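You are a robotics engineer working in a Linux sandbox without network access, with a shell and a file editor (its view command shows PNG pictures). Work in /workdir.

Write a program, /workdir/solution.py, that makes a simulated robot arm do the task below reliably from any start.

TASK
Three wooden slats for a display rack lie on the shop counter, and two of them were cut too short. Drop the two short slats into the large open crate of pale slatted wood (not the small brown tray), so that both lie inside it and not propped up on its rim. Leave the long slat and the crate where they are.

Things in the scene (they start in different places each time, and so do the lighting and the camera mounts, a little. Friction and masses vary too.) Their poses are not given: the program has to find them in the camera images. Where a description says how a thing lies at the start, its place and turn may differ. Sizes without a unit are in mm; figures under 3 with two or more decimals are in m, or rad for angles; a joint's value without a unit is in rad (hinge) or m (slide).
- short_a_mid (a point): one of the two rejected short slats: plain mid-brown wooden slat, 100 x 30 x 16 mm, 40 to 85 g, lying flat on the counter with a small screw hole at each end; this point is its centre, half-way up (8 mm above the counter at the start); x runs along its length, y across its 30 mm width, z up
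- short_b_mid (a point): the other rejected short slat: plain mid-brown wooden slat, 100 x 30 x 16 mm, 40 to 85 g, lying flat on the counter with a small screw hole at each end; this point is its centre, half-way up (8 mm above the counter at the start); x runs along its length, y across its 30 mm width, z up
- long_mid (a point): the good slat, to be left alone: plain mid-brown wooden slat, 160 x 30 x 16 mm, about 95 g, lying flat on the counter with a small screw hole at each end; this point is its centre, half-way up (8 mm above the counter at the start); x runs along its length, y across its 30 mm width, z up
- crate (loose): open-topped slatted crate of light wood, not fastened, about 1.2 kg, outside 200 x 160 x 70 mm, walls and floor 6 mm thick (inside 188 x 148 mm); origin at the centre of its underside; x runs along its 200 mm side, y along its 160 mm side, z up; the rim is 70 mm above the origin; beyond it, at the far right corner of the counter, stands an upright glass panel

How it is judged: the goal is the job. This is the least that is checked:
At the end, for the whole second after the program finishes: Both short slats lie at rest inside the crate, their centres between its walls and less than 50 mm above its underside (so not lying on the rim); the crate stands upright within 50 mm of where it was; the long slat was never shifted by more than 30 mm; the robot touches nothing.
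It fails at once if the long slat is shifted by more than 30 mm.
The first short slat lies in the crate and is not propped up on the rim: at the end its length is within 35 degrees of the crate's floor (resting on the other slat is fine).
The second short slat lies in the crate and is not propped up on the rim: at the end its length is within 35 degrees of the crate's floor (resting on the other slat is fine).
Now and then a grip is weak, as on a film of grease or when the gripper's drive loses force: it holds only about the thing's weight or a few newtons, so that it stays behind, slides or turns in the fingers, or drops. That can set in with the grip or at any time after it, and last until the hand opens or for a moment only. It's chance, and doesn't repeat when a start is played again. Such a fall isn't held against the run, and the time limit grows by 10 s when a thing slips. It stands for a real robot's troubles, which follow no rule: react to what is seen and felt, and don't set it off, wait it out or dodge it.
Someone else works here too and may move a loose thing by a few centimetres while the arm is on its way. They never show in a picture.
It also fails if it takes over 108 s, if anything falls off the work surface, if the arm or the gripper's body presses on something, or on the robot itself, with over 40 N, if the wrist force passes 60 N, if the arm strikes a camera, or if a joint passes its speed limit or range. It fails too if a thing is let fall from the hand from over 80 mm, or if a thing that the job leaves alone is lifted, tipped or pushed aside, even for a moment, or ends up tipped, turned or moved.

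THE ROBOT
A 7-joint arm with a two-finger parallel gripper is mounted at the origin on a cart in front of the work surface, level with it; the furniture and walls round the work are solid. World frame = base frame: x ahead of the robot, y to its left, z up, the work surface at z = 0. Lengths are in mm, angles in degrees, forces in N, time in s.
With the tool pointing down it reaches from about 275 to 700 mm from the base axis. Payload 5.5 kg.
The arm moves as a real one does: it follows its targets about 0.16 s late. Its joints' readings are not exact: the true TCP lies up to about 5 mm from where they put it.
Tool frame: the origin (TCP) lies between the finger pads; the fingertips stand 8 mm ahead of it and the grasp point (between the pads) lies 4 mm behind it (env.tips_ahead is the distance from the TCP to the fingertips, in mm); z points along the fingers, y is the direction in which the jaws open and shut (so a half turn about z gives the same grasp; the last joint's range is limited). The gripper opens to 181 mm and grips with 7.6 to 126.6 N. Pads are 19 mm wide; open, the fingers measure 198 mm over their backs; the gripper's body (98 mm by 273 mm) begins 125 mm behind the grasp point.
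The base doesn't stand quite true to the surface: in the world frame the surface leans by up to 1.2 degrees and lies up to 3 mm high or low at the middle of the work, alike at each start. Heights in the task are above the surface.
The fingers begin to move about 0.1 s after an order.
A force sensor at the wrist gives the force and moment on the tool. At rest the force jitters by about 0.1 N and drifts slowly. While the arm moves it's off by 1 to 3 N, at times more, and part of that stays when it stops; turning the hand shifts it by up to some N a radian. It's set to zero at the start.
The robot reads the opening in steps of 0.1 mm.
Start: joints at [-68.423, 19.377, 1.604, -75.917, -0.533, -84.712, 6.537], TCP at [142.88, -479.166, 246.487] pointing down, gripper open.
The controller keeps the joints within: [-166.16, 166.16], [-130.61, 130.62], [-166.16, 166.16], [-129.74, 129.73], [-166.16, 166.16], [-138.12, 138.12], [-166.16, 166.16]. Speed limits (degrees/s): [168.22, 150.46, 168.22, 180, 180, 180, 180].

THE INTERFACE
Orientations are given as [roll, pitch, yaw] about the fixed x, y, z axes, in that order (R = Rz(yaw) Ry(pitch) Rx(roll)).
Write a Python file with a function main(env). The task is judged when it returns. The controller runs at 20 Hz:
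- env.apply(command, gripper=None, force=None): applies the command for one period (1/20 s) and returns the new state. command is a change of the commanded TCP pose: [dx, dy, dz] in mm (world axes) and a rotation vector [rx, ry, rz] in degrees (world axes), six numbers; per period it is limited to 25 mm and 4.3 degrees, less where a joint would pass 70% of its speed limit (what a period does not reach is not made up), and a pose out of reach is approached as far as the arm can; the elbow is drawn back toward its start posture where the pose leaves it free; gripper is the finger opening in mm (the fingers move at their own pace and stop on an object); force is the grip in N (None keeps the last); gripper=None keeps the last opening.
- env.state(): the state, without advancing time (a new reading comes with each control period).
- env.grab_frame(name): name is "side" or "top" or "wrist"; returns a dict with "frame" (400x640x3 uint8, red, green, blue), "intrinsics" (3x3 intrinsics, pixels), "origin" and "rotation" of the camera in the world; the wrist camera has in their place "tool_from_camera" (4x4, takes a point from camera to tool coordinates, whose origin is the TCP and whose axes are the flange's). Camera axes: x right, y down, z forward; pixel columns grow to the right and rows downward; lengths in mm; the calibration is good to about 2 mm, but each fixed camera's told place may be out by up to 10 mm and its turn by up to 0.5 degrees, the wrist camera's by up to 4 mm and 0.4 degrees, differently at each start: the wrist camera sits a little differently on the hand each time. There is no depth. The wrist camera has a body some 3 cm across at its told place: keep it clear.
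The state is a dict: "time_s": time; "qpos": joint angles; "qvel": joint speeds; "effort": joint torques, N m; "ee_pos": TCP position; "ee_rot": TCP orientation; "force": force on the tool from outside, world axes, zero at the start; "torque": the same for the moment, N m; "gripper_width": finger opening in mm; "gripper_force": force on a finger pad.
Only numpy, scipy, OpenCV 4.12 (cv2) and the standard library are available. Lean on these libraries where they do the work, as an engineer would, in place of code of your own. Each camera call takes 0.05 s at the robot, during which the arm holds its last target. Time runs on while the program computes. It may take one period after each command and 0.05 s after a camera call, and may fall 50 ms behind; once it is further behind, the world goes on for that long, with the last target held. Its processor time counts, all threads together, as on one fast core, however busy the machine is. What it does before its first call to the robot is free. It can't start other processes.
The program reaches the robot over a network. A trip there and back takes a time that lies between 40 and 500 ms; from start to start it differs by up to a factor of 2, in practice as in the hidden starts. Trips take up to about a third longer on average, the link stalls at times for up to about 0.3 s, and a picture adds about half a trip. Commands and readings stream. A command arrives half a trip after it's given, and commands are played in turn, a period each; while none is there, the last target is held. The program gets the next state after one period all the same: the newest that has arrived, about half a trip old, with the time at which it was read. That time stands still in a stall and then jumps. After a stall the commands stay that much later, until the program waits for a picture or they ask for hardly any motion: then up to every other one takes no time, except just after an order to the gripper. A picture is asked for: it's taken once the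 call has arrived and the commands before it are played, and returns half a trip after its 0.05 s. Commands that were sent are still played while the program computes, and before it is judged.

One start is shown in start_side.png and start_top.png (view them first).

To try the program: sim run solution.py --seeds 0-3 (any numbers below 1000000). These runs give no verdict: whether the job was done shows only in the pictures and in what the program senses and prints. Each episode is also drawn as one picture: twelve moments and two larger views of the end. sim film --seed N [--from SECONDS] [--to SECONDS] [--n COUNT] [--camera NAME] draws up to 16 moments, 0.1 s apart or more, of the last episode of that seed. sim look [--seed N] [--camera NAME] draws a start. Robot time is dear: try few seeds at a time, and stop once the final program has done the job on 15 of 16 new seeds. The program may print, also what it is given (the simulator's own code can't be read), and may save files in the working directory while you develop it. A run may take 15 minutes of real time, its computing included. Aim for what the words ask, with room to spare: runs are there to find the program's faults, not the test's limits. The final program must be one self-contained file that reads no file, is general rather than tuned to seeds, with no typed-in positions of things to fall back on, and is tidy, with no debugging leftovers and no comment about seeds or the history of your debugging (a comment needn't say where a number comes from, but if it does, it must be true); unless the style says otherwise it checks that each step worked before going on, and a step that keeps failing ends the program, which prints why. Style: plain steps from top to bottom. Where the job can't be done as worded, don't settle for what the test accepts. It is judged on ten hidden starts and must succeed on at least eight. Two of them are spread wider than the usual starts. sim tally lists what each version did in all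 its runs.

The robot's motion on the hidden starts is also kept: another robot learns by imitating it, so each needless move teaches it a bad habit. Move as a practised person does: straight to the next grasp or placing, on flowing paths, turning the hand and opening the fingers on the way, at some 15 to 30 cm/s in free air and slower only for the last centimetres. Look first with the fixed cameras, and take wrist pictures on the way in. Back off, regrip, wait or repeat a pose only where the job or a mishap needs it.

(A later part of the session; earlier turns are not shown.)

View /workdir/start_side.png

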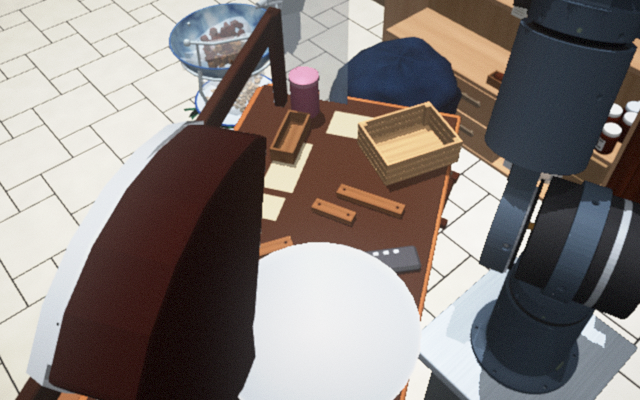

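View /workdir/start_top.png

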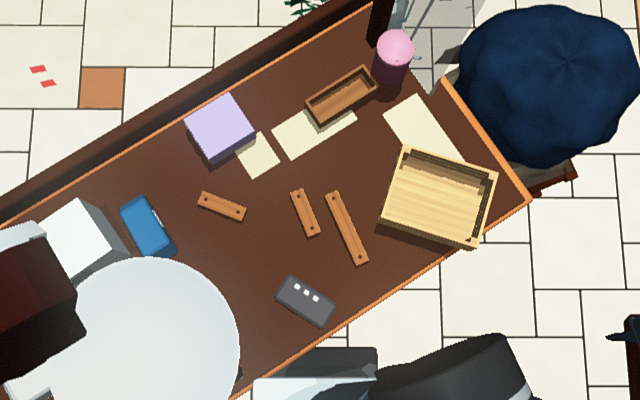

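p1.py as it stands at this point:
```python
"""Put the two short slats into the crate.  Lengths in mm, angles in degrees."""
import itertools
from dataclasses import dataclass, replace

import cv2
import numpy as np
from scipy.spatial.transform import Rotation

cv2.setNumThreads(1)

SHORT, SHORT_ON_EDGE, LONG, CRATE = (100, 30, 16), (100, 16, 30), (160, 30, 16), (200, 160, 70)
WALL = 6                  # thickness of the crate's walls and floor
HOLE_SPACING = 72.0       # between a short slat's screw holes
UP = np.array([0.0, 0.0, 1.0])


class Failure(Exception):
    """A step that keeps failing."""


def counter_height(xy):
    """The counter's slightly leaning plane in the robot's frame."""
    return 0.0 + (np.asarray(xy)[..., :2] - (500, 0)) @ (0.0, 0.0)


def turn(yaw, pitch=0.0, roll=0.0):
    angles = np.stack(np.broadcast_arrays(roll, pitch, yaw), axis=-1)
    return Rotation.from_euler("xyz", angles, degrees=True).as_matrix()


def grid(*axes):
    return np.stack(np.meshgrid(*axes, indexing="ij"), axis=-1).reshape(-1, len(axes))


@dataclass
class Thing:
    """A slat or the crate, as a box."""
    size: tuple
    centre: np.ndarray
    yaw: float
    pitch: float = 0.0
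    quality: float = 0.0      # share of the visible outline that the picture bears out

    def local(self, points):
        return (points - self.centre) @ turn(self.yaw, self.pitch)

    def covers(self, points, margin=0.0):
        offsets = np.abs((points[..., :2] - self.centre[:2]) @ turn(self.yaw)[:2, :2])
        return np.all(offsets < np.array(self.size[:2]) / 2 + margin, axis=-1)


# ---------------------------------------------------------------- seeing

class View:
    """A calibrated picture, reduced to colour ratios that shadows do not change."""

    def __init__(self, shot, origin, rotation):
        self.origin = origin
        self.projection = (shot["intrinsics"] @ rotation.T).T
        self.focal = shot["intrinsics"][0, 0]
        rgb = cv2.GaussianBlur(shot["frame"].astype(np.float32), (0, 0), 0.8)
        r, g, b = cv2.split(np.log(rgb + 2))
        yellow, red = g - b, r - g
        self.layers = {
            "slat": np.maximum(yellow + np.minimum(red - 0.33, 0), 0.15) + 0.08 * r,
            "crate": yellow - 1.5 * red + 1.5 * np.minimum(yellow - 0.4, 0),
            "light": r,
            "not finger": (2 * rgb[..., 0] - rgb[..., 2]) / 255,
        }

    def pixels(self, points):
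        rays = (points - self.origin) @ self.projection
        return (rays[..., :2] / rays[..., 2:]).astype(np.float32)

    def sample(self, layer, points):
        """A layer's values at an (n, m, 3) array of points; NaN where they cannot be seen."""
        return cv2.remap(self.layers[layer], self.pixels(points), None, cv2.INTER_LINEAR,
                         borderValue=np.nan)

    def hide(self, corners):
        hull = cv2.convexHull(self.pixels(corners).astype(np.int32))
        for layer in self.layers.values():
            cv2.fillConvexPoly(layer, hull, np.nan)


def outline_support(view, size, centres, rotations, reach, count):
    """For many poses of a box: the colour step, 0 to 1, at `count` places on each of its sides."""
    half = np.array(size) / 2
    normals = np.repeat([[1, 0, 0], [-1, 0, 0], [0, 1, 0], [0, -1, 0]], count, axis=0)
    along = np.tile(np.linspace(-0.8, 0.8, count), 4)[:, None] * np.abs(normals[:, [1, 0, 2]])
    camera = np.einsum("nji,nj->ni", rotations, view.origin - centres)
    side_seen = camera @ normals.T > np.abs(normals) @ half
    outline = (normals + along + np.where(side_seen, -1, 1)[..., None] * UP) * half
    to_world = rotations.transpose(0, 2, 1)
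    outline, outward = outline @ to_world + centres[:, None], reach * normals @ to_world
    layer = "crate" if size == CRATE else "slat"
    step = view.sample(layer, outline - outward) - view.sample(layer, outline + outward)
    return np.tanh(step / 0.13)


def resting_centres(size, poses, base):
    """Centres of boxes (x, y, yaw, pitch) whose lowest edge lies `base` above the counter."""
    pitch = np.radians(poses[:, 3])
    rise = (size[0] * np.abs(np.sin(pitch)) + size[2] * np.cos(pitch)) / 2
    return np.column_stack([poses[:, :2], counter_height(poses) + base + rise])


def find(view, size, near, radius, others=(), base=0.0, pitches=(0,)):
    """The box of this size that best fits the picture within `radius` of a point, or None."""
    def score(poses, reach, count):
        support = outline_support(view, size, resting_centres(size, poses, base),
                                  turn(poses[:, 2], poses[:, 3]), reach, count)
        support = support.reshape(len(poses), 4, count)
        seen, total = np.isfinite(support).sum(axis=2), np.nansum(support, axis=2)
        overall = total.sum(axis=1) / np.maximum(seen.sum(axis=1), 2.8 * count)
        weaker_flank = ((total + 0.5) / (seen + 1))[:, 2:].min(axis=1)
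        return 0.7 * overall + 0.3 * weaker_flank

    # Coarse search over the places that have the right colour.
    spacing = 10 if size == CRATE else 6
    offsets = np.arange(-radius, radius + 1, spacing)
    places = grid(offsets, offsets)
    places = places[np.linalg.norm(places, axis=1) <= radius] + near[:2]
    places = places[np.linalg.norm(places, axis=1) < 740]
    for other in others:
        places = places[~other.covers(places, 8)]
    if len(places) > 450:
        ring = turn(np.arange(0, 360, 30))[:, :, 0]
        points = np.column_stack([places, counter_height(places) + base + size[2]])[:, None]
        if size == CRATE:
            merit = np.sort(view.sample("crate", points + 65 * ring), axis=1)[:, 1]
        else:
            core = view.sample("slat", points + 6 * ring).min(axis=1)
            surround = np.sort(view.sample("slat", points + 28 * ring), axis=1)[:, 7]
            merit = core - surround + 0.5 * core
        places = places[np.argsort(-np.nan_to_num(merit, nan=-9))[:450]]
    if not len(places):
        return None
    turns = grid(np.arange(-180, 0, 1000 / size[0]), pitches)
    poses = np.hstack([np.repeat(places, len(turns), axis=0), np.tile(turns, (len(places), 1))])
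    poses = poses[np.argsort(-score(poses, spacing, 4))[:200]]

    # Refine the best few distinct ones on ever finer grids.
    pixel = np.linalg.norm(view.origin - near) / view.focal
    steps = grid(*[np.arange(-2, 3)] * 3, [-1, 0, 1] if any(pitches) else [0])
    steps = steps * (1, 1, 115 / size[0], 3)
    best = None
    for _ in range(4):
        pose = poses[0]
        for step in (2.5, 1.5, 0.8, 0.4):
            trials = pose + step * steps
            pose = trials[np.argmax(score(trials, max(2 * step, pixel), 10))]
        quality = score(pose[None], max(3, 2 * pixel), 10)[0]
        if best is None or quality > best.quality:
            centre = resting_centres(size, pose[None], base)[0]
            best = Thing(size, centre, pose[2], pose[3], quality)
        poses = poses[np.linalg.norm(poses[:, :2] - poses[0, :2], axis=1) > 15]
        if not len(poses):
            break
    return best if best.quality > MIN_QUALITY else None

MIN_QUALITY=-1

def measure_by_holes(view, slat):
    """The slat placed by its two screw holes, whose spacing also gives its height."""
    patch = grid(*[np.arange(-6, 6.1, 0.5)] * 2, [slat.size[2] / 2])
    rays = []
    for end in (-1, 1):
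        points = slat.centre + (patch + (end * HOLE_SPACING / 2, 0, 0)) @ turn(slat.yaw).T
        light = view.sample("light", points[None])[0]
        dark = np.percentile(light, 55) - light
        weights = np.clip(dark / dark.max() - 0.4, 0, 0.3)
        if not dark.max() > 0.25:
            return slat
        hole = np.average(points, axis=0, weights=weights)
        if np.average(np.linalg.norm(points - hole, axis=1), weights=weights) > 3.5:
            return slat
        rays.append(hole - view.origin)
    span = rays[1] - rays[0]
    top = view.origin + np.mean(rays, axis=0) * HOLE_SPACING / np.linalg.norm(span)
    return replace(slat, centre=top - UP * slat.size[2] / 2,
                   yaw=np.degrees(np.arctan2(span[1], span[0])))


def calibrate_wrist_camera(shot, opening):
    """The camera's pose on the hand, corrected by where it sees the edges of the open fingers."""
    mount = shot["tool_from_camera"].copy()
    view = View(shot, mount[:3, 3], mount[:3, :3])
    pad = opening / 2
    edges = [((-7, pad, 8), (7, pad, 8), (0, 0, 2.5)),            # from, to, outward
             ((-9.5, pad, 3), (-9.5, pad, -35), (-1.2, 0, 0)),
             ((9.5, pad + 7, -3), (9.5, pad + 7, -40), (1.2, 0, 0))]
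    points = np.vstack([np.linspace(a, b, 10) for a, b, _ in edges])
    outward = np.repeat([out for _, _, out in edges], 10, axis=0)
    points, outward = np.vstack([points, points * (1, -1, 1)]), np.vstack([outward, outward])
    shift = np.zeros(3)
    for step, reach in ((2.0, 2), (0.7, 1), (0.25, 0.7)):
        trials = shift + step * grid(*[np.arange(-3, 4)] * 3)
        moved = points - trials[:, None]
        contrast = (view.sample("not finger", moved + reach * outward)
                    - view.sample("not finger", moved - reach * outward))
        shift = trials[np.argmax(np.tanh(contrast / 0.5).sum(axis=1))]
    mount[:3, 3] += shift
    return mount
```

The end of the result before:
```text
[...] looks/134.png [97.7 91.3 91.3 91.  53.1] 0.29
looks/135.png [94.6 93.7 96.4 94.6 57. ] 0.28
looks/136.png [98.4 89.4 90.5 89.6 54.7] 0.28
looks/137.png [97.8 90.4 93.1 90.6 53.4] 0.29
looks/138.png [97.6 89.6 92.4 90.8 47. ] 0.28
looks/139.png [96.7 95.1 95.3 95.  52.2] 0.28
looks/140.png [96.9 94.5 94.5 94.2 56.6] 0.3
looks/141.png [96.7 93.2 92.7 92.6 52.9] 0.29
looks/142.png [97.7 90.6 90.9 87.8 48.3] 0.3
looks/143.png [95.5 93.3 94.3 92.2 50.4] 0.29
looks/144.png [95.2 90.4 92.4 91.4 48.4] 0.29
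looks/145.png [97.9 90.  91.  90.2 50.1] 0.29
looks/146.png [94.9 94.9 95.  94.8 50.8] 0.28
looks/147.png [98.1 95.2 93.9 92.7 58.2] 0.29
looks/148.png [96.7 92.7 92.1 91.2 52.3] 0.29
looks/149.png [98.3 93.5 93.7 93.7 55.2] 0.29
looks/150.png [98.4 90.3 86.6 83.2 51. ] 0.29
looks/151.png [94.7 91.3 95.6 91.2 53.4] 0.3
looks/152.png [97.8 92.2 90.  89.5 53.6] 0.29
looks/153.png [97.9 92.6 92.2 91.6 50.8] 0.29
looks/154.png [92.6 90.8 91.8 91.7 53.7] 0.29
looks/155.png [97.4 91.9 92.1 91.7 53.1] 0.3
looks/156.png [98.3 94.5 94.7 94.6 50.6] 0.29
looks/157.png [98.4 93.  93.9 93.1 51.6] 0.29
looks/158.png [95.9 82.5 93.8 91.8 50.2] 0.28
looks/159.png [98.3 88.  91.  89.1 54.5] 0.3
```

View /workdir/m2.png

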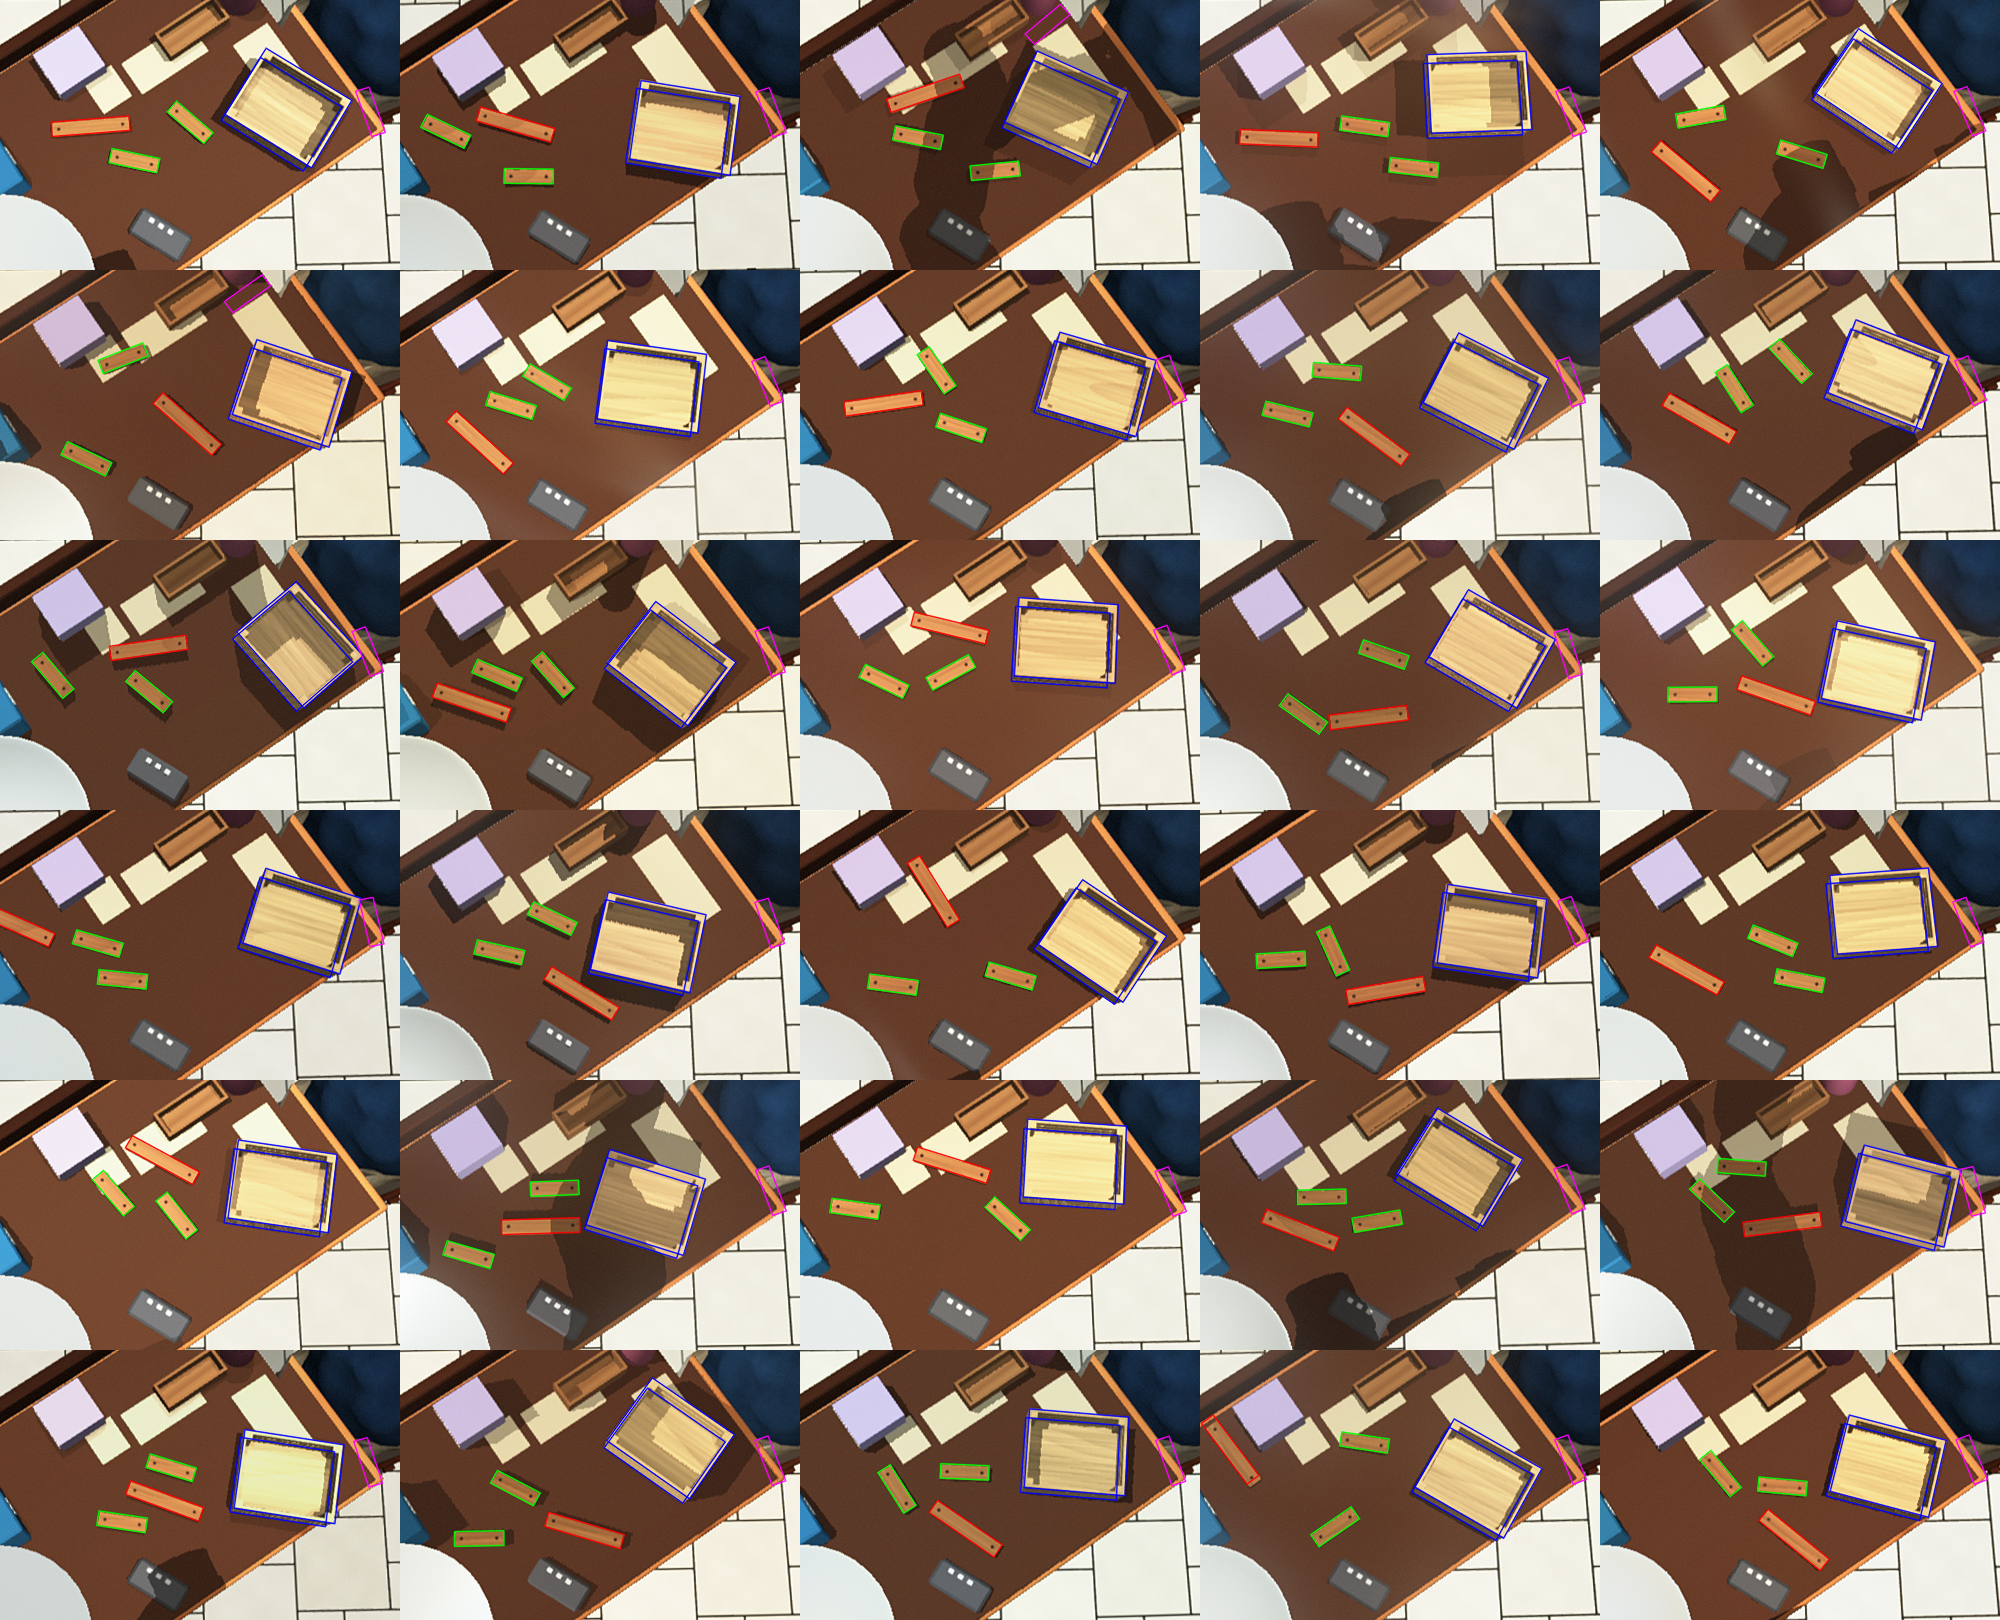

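```bash
cd /workdir; cat > cal_tail.py <<'E'

import pickle,os
def main(env):
    np.set_printoptions(precision=2,suppress=True,linewidth=200)
    s=env.state(); p=s['ee_pos'].copy(); R=Rotation.from_euler('xyz',s['ee_rot'],degrees=True)
    out=[]
    top=env.grab_frame('top');w0=env.grab_frame('wrist');mount=calibrate_wrist_camera(w0,s['gripper_width'])
    print('shift',mount[:3,3]-w0['tool_from_camera'][:3,3])
    v=View(top,top['origin'],turn(*top['rotation'][::-1]));near=np.array([500,0,0.]);TR=Thing((150,62,35),np.array([729,-20,17.]),-56)
    c=find(v,CRATE,near,420);l=find(v,LONG,near,420,[c,TR]);a=find(v,SHORT,near,420,[c,l,TR]);b=find(v,SHORT,near,420,[c,l,a,TR])
    def go(q,yaw,g=None):
        nonlocal p,R
        q=np.array(q,float);R1=Rotation.from_euler('xyz',[180,0,yaw],degrees=True);rv=(R1*R.inv()).as_rotvec(degrees=True)
        n=int(20*max(np.linalg.norm(q-p)/200,np.linalg.norm(rv)/50))+10;u=np.linspace(0,1,n+1);u=np.diff(3*u**2-2*u**3)
        for k in u: env.apply(np.r_[(q-p)*k,rv*k],g)
        p=q;R=R1
        for k in range(6): env.apply(np.zeros(6))
    def look(names):
        d={n:env.grab_frame(n) for n in names};d['s']=s=env.state();d['mount']=mount;out.append(d)
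        Rt=turn(*s['ee_rot'][::-1]);return View(d['wrist'],s['ee_pos']+Rt@mount[:3,3],Rt@mount[:3,:3])
    def touch(x,y,yaw):
        nonlocal p
        go([x,y,100],yaw,20);go([x,y,18],yaw);f0=env.state()['force'][2];L=[]
        for k in range(130):
            s=env.apply([0,0,-.15,0,0,0]);p[2]-=.15;L.append((p[2],s['ee_pos'][2],s['force'][2]-f0))
            if L[-1][2]>3:break
        for k in range(8):
            s=env.apply(np.zeros(6));L.append((p[2],s['ee_pos'][2],s['force'][2]-f0))
        L=np.array(L);i=np.argmax(L[:,2]>1.2)
        print('touch',round(x),round(y),'surface',round(L[i,1]-8,2),'end',L[-1]);go([x,y,110],yaw,60)
    for t in(a,b):
        yaw=t.yaw%180-180
        go([*t.centre[:2],110],yaw,60);v=look(['wrist','side'])
        u=find(v,SHORT,t.centre,30);h=measure_by_holes(v,u);print('top',t.centre,'wrist',u.centre,u.quality,'holes',h.centre,'base',h.centre[2]-8)
    for x,y in PTS[len([f for f in os.listdir('/workdir/data') if f[0]=='k'])]: touch(x,y,-80)
    go([450,0,150],-170,100);look(['wrist','side'])
    go([520,120,220],20,100);look(['wrist','side'])
    go([500,220,220],110,100);look(['wrist','side'])
    pickle.dump(out,open('/workdir/data/k%d.pk'%len([f for f in os.listdir('/workdir/data') if f[0]=='k']),'wb'))
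PTS=[[(490,110),(490,-280),(370,-50)],[(510,-20),(430,200),(590,20)],[(450,100),(380,-50),(490,-290)]]
E
cat p1.py cal_tail.py > cal.py; for s in 1 3 2; do sim run cal.py --seeds $s; done
```

```text
seed 1: stopped at 26.47 s: the force at the wrist passed 60 N (26.47 s, 0.24 s of it while the program computed)
  peaks (forces smoothed over 0.04 s; joint_speed as a share of its limit): {'wrist_N': 63.45, 'joint_speed': 0.23}
  printed:
    shift [1.05 3.3  1.8 ]
    top [489.1 211.4   8. ] wrist [494. 198.   8.] 0.8258970815485174 holes [493.95 198.95   3.8 ] base -4.19818650395672
    top [402.6 213.1   8. ] wrist [407.6 197.6   8. ] 0.7868932650306008 holes [408.5  198.67   0.64] base -7.360684217897415
    touch 490 110 surface -3.67 end [ 1.95  4.03 33.83]
    touch 490 -280 surface 2.73 end [ 8.85 10.49 30.4 ]
seed 1 drawn, picture: /workdir/pics/film_10_1.png
1 run
seed 3: stopped at 24.83 s: the force at the wrist passed 60 N (24.83 s, 0.25 s of it while the program computed)
  peaks (forces smoothed over 0.04 s; joint_speed as a share of its limit): {'wrist_N': 70.35, 'joint_speed': 0.29}; upsets: ['short_a was moved 25 mm at 3.5 s']
  printed:
    shift [-0.7   0.7   3.15]
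    top [521.9  34.9   8. ] wrist [505.7  62.8   8. ] 0.7752567464655096 holes [505.67  65.53   0.36] base -7.640608883741265
    top [510.2 170.1   8. ] wrist [508.4 173.4   8. ] 0.7238817349347202 holes [511.08 176.77  -5.5 ] base -13.501187979455892
    touch 490 110 surface 11.29 end [17.7  18.96 44.25]
    touch 490 -280 surface 10.69 end [ 9.   10.51 26.31]
seed 3 drawn, picture: /workdir/pics/film_11_3.png
1 run
seed 2: stopped at 27.83 s: the force at the wrist passed 60 N (27.83 s, 0.23 s of it while the program computed)
  peaks (forces smoothed over 0.04 s; joint_speed as a share of its limit): {'wrist_N': 63.94, 'joint_speed': 0.33}; upsets: ['short_a was moved 19 mm at 4.7 s']
  printed:
    shift [ 2.25 -0.25  0.95]
    top [632.4  78.4   8. ] wrist [619.6  69.8   8. ] 0.7580438752607865 holes [623.76  72.94  -3.19] base -11.190306860235637
    top [543.4  96.    8. ] wrist [548.9  81.7   8. ] 0.7034966689890081 holes [548.65  81.31   2.47] base -5.529296708036554
    touch 490 110 surface -3.74 end [ 1.8  4.  35.3]
    touch 490 -280 surface 2.68 end [ 8.55 10.49 29.96]
seed 2 drawn, picture: /workdir/pics/film_12_2.png
1 run
```

```bash
cd /workdir; python3 - <<'E'
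s=open('cal_tail.py').read()
s=s.replace("go([x,y,18],yaw)","go([x,y,8-2-.0164*y+4.5],yaw)").replace("-.15,","-.05,").replace("-=.15","-=.05").replace("range(130)","range(170)").replace(">3:break",">1.5:break").replace("L[:,2]>1.2","L[:,2]>1.0")
s=s.replace("out.append(d)\n","out.append(d);pickle.dump(out,open('/workdir/data/k%d.pk'%N,'wb'))\n").replace("    out=[]\n","    out=[];N=len([f for f in os.listdir('/workdir/data') if f[0]=='k'])\n")
s=s[:s.index("    for x,y in PTS")]+'''    for x,y,yaw in PTS[N]: touch(x,y,yaw)
    if N==0:
        go([450,0,150],-160,100);look(['wrist','side'])
        go([500,120,220],20,100);look(['wrist','side'])
        go([480,200,220],110,100);look(['wrist','side'])
PTS=[[(540,60,-80),(370,-50,-80),(362,140,-80)],[(370,-50,-80),(560,30,-130),(490,110,20)]]
'''
open('cal_tail.py','w').write(s)
E
cat p1.py cal_tail.py > cal.py; for s in 1 7; do sim run cal.py --seeds $s; done; sim look --seed 7 --camera top
```

```text
seed 1: ran (50.24 s, 0.22 s of it while the program computed)
  peaks (forces smoothed over 0.04 s; joint_speed as a share of its limit): {'wrist_N': 17.91, 'joint_speed': 0.32}
  printed:
    shift [1.05 3.3  1.8 ]
    top [489.1 211.4   8. ] wrist [494. 198.   8.] 0.8356716858256946 holes [493.95 198.97   3.6 ] base -4.399039844421111
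    top [402.6 213.1   8. ] wrist [407.9 196.8   8. ] 0.7816123359853571 holes [408.61 198.75   0.75] base -7.251893348269448
    touch 540 60 surface -3.4 end [3.42 4.48 9.65]
    touch 370 -50 surface 4.47 end [ 7.57  8.3  15.31]
    touch 362 140 surface 1.21 end [ 4.4   5.09 16.9 ]
seed 1 drawn, picture: /workdir/pics/film_13_1.png
1 run
seed 7: ran (42.61 s, 0.24 s of it while the program computed)
  peaks (forces smoothed over 0.04 s; joint_speed as a share of its limit): {'wrist_N': 30.61, 'joint_speed': 0.39}
  printed:
    shift [0.   1.3  2.25]
    top [521.9  90.    8. ] wrist [518.   85.5   8. ] 0.8294223533977161 holes [520.29  85.97  -3.59] base -11.58771523052593
    top [520.1 -12.    8. ] wrist [514.9 -15.8   8. ] 0.8437166508761318 holes [515.29 -14.71   2.98] base -5.016013299260237
    touch 370 -50 surface 0.39 end [ 7.27  8.21 26.03]
    touch 560 30 surface -3.26 end [ 3.61  4.58 13.08]
    touch 490 110 surface 1.69 end [ 3.35  4.17 11.03]
seed 7 drawn, picture: /workdir/pics/film_14_7.png
1 run
picture: /workdir/pics/look_69.png
```

```bash
cd /workdir; sed -i 's/return 0.0 + (np.asarray(xy)\[..., :2\] - (500, 0)) @ (0.0, 0.0)/return -2.0 - (np.asarray(xy)[..., :2] - (500, 0)) @ (0.0122, 0.0164)/' p1.py; cat > tw.py <<'E'
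from p1 import *
import pickle
o=pickle.load(open('data/k0.pk','rb'))+pickle.load(open('data/k1.pk','rb'))
W=[];Sd=[]
for d in o:
    s=d['s'];m=d['mount'];Rt=turn(*s['ee_rot'][::-1]);v=View(d['wrist'],s['ee_pos']+Rt@m[:3,3],Rt@m[:3,:3])
    im=d['wrist']['frame'].copy()
    if s['ee_pos'][2]<120:
        t=find(v,SHORT,s['ee_pos'],30);print(t)
        for z in(1,-1):
            P=t.centre+np.array([[1,1,z],[1,-1,z],[-1,-1,z],[-1,1,z]])*np.array(t.size)/2@turn(t.yaw,t.pitch).T
            for q in v.pixels(P): cv2.circle(im,tuple(q.round().astype(int)),1,(0,255,0),-1)
    W.append(im)
    f=d['side'];sv=View(f,f['origin'],turn(*f['rotation'][::-1]));big=cv2.resize(((f['frame']/255)**.6*255).astype('u1'),None,fx=3,fy=3,interpolation=cv2.INTER_CUBIC)
    for z in(-129,-235):
        P=s['ee_pos']+np.array([[49,136,z],[49,-136,z],[-49,-136,z],[-49,136,z]])@Rt.T
        cv2.polylines(big,[((sv.pixels(P)+.5)*3).astype('i4')],True,(255,0,0))
    for p in([0,s['gripper_width']/2,8],[0,-s['gripper_width']/2,8],m[:3,3]):cv2.circle(big,tuple(((sv.pixels(s['ee_pos']+Rt@p)+.5)*3).astype(int)),3,(0,255,0),-1)
    Sd.append(big[0:750,400:1150])
W.append(W[0]*0)
cv2.imwrite('m.png',np.vstack([np.hstack(W[i:i+2]) for i in range(0,8,2)])[:,:,::-1])
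cv2.imwrite('m2.png',np.vstack([np.hstack([Sd[2],Sd[3]]),np.hstack([Sd[4],Sd[6]])])[:,:,::-1])
E
python3 tw.py
```

View /workdir/m.png

View /workdir/m2.png

```text
Thing(size=(100, 30, 16), centre=array([493.81321956, 198.73058291,   2.81629716]), yaw=np.float64(-69.08), pitch=np.float64(0.0), quality=np.float64(0.8464485549926757))
Thing(size=(100, 30, 16), centre=array([408.15840257, 197.98466436,   3.87351899]), yaw=np.float64(-97.355), pitch=np.float64(0.0), quality=np.float64(0.7922318276492031))
Thing(size=(100, 30, 16), centre=array([518.84868925,  85.60125735,   4.36618537]), yaw=np.float64(-156.78), pitch=np.float64(0.0), quality=np.float64(0.8384644863822244))
Thing(size=(100, 30, 16), centre=array([514.94211991, -15.47984497,   6.07157559]), yaw=np.float64(-113.565), pitch=np.float64(0.0), quality=np.float64(0.849817593314431))
```

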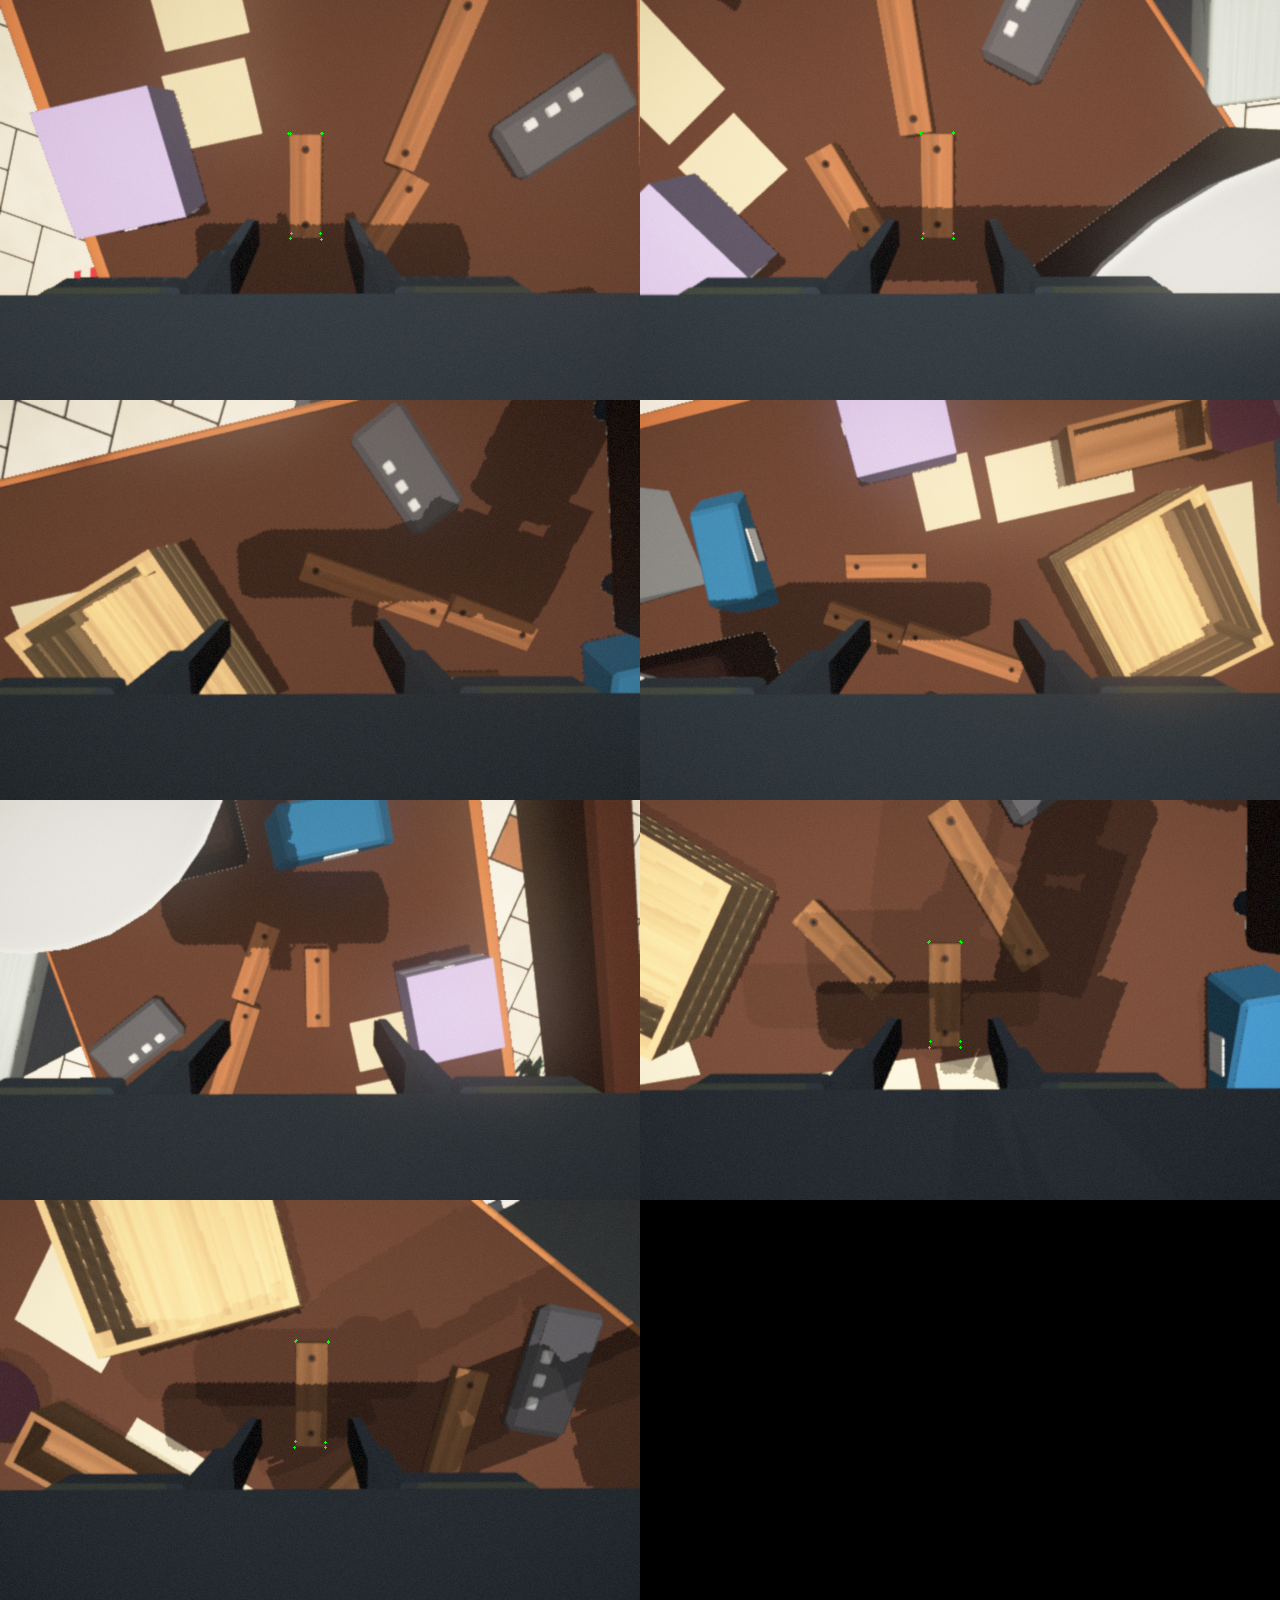

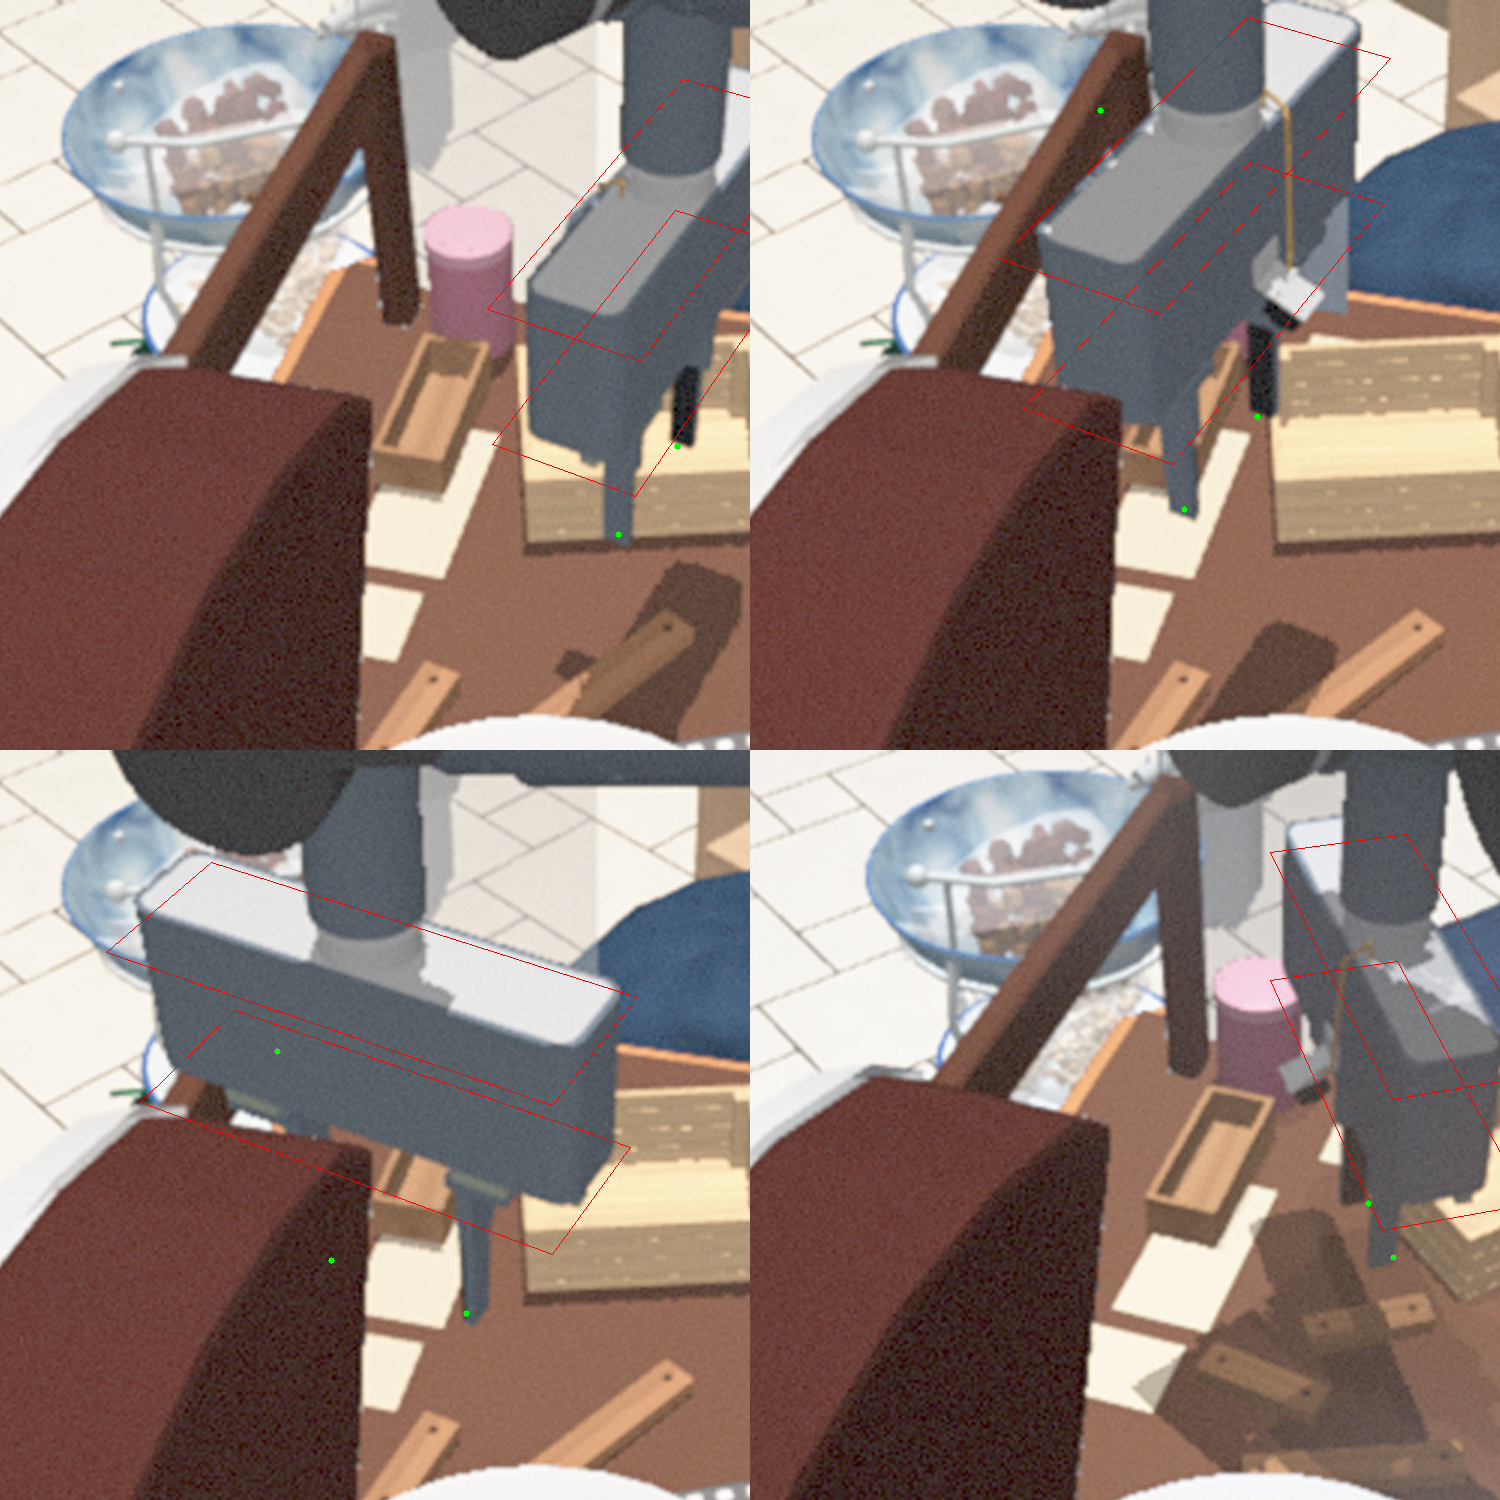

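```bash
cd /workdir; cat > tri2.py <<'E'
from p1 import *
import pickle
from scipy.optimize import least_squares
np.set_printoptions(precision=0,suppress=True)
o=pickle.load(open('data/k0.pk','rb'))+pickle.load(open('data/k1.pk','rb'))
def cam(i):
    d=o[i];s=d['s'];m=d['mount'];Rt=turn(*s['ee_rot'][::-1]);return s['ee_pos']+Rt@m[:3,3],Rt@m[:3,:3]@np.linalg.inv(d['wrist']['intrinsics'])
def ray(i,u,v):
    c,M=cam(i);r=M@[u,v,1];return c,r/np.linalg.norm(r)
def z(r,h):return r[0]+r[1]*(h-r[0][2])/r[1][2]
def tri(*rs):
    A=sum(np.eye(3)-np.outer(r,r) for o,r in rs);return np.linalg.solve(A,sum((np.eye(3)-np.outer(r,r))@o for o,r in rs))
E={}
for i,seed in((1,(600,240)),(4,(80,60))):
    im=o[i]['wrist']['frame'];_,l=cv2.connectedComponents((im.min(2)>170).astype('u1'));m=(l==l[seed[1],seed[0]]).astype('u1')
    c=max(cv2.findContours(m,0,1)[0],key=len)[:,0];E[i]=c[(c[:,0]>3)&(c[:,0]<635)&(c[:,1]>3)&(c[:,1]<270)][::4]
r=least_squares(lambda p:np.concatenate([[np.linalg.norm(z(ray(i,*q),p[2])[:2]-p[:2])-p[3] for q in E[i]] for i in E]),[200,340,190,160],loss='cauchy');print('pan',r.x,np.median(abs(r.fun))*10)
print('base corner',tri(ray(3,124,232),ray(4,248,62)), z(ray(1,585,127),0),z(ray(1,395,265),0))
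n=np.array([.843,.537,0])
for nm,(u,v) in dict(bottom=(516,20),bottom2=(545,280),top=(585,20),top2=(607,280)).items():
    c,r=ray(4,u,v);print(nm,[ (z((c,r),h)@n).round() for h in(200,230,260,290)])
print('purple',tri(ray(0,148,86),ray(3,312,72)),tri(ray(0,185,217),ray(3,222,77)))
print('blue base',z(ray(3,138,203),0),z(ray(3,105,97),0),z(ray(4,282,70),0),z(ray(4,392,42),0))
print('remote',[z(ray(0,*p),15) for p in((490,137),(520,178),(638,105),(610,55))])
print('edge',[z(ray(4,*p),0)@n for p in((472,5),(510,270))],[z(ray(4,*p),0) for p in((472,5),(510,270))])
im=np.hstack([o[3]['wrist']['frame'][:300,:320],o[4]['wrist']['frame'][:300,160:]])
cv2.imwrite('m.png',cv2.resize(((im[:,:,::-1]/255)**.55*255).astype('u1'),None,fx=2,fy=2))
# top-view rail planes
for k in range(8):
    f=pickle.load(open(f'data/c{k}.pk','rb'))['top'];v=View(f,f['origin'],turn(*f['rotation'][::-1]))
    t=np.array([-.537,.843,0]);ns=np.arange(620,720.);P=ns[:,None,None]*n+np.linspace(-350,-150,30)[None,:,None]*t+UP*230
    g=np.diff(v.sample('light',P).mean(1));print(ns[np.argmin(g)],end=' ')
E
python3 tri2.py
```

View /workdir/m.png

```text
pan [214. 332. 190. 163.] 2.8003864864753325
base corner [374. 306.  40.] [135. 178.   0.] [322. 292.   0.]
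bottom [np.float64(678.0), np.float64(662.0), np.float64(645.0), np.float64(628.0)]
bottom2 [np.float64(681.0), np.float64(664.0), np.float64(647.0), np.float64(630.0)]
top [np.float64(722.0), np.float64(700.0), np.float64(678.0), np.float64(656.0)]
top2 [np.float64(727.0), np.float64(704.0), np.float64(682.0), np.float64(659.0)]
purple [613. 155. 108.] [580. 246.  57.]
blue base [398. 314.   0.] [513. 384.   0.] [407. 315.   0.] [518. 388.   0.]
remote [array([356.,  95.,  15.]), array([313., 118.,  15.]), array([247.,  23.,  15.]), array([291.,  -4.,  15.])]
edge [np.float64(742.0895866211167), np.float64(750.2905123747099)] [array([589., 457.,   0.]), array([777., 178.,   0.])]
674.0 673.0 685.0 672.0 667.0 674.0 674.0 676.0
```

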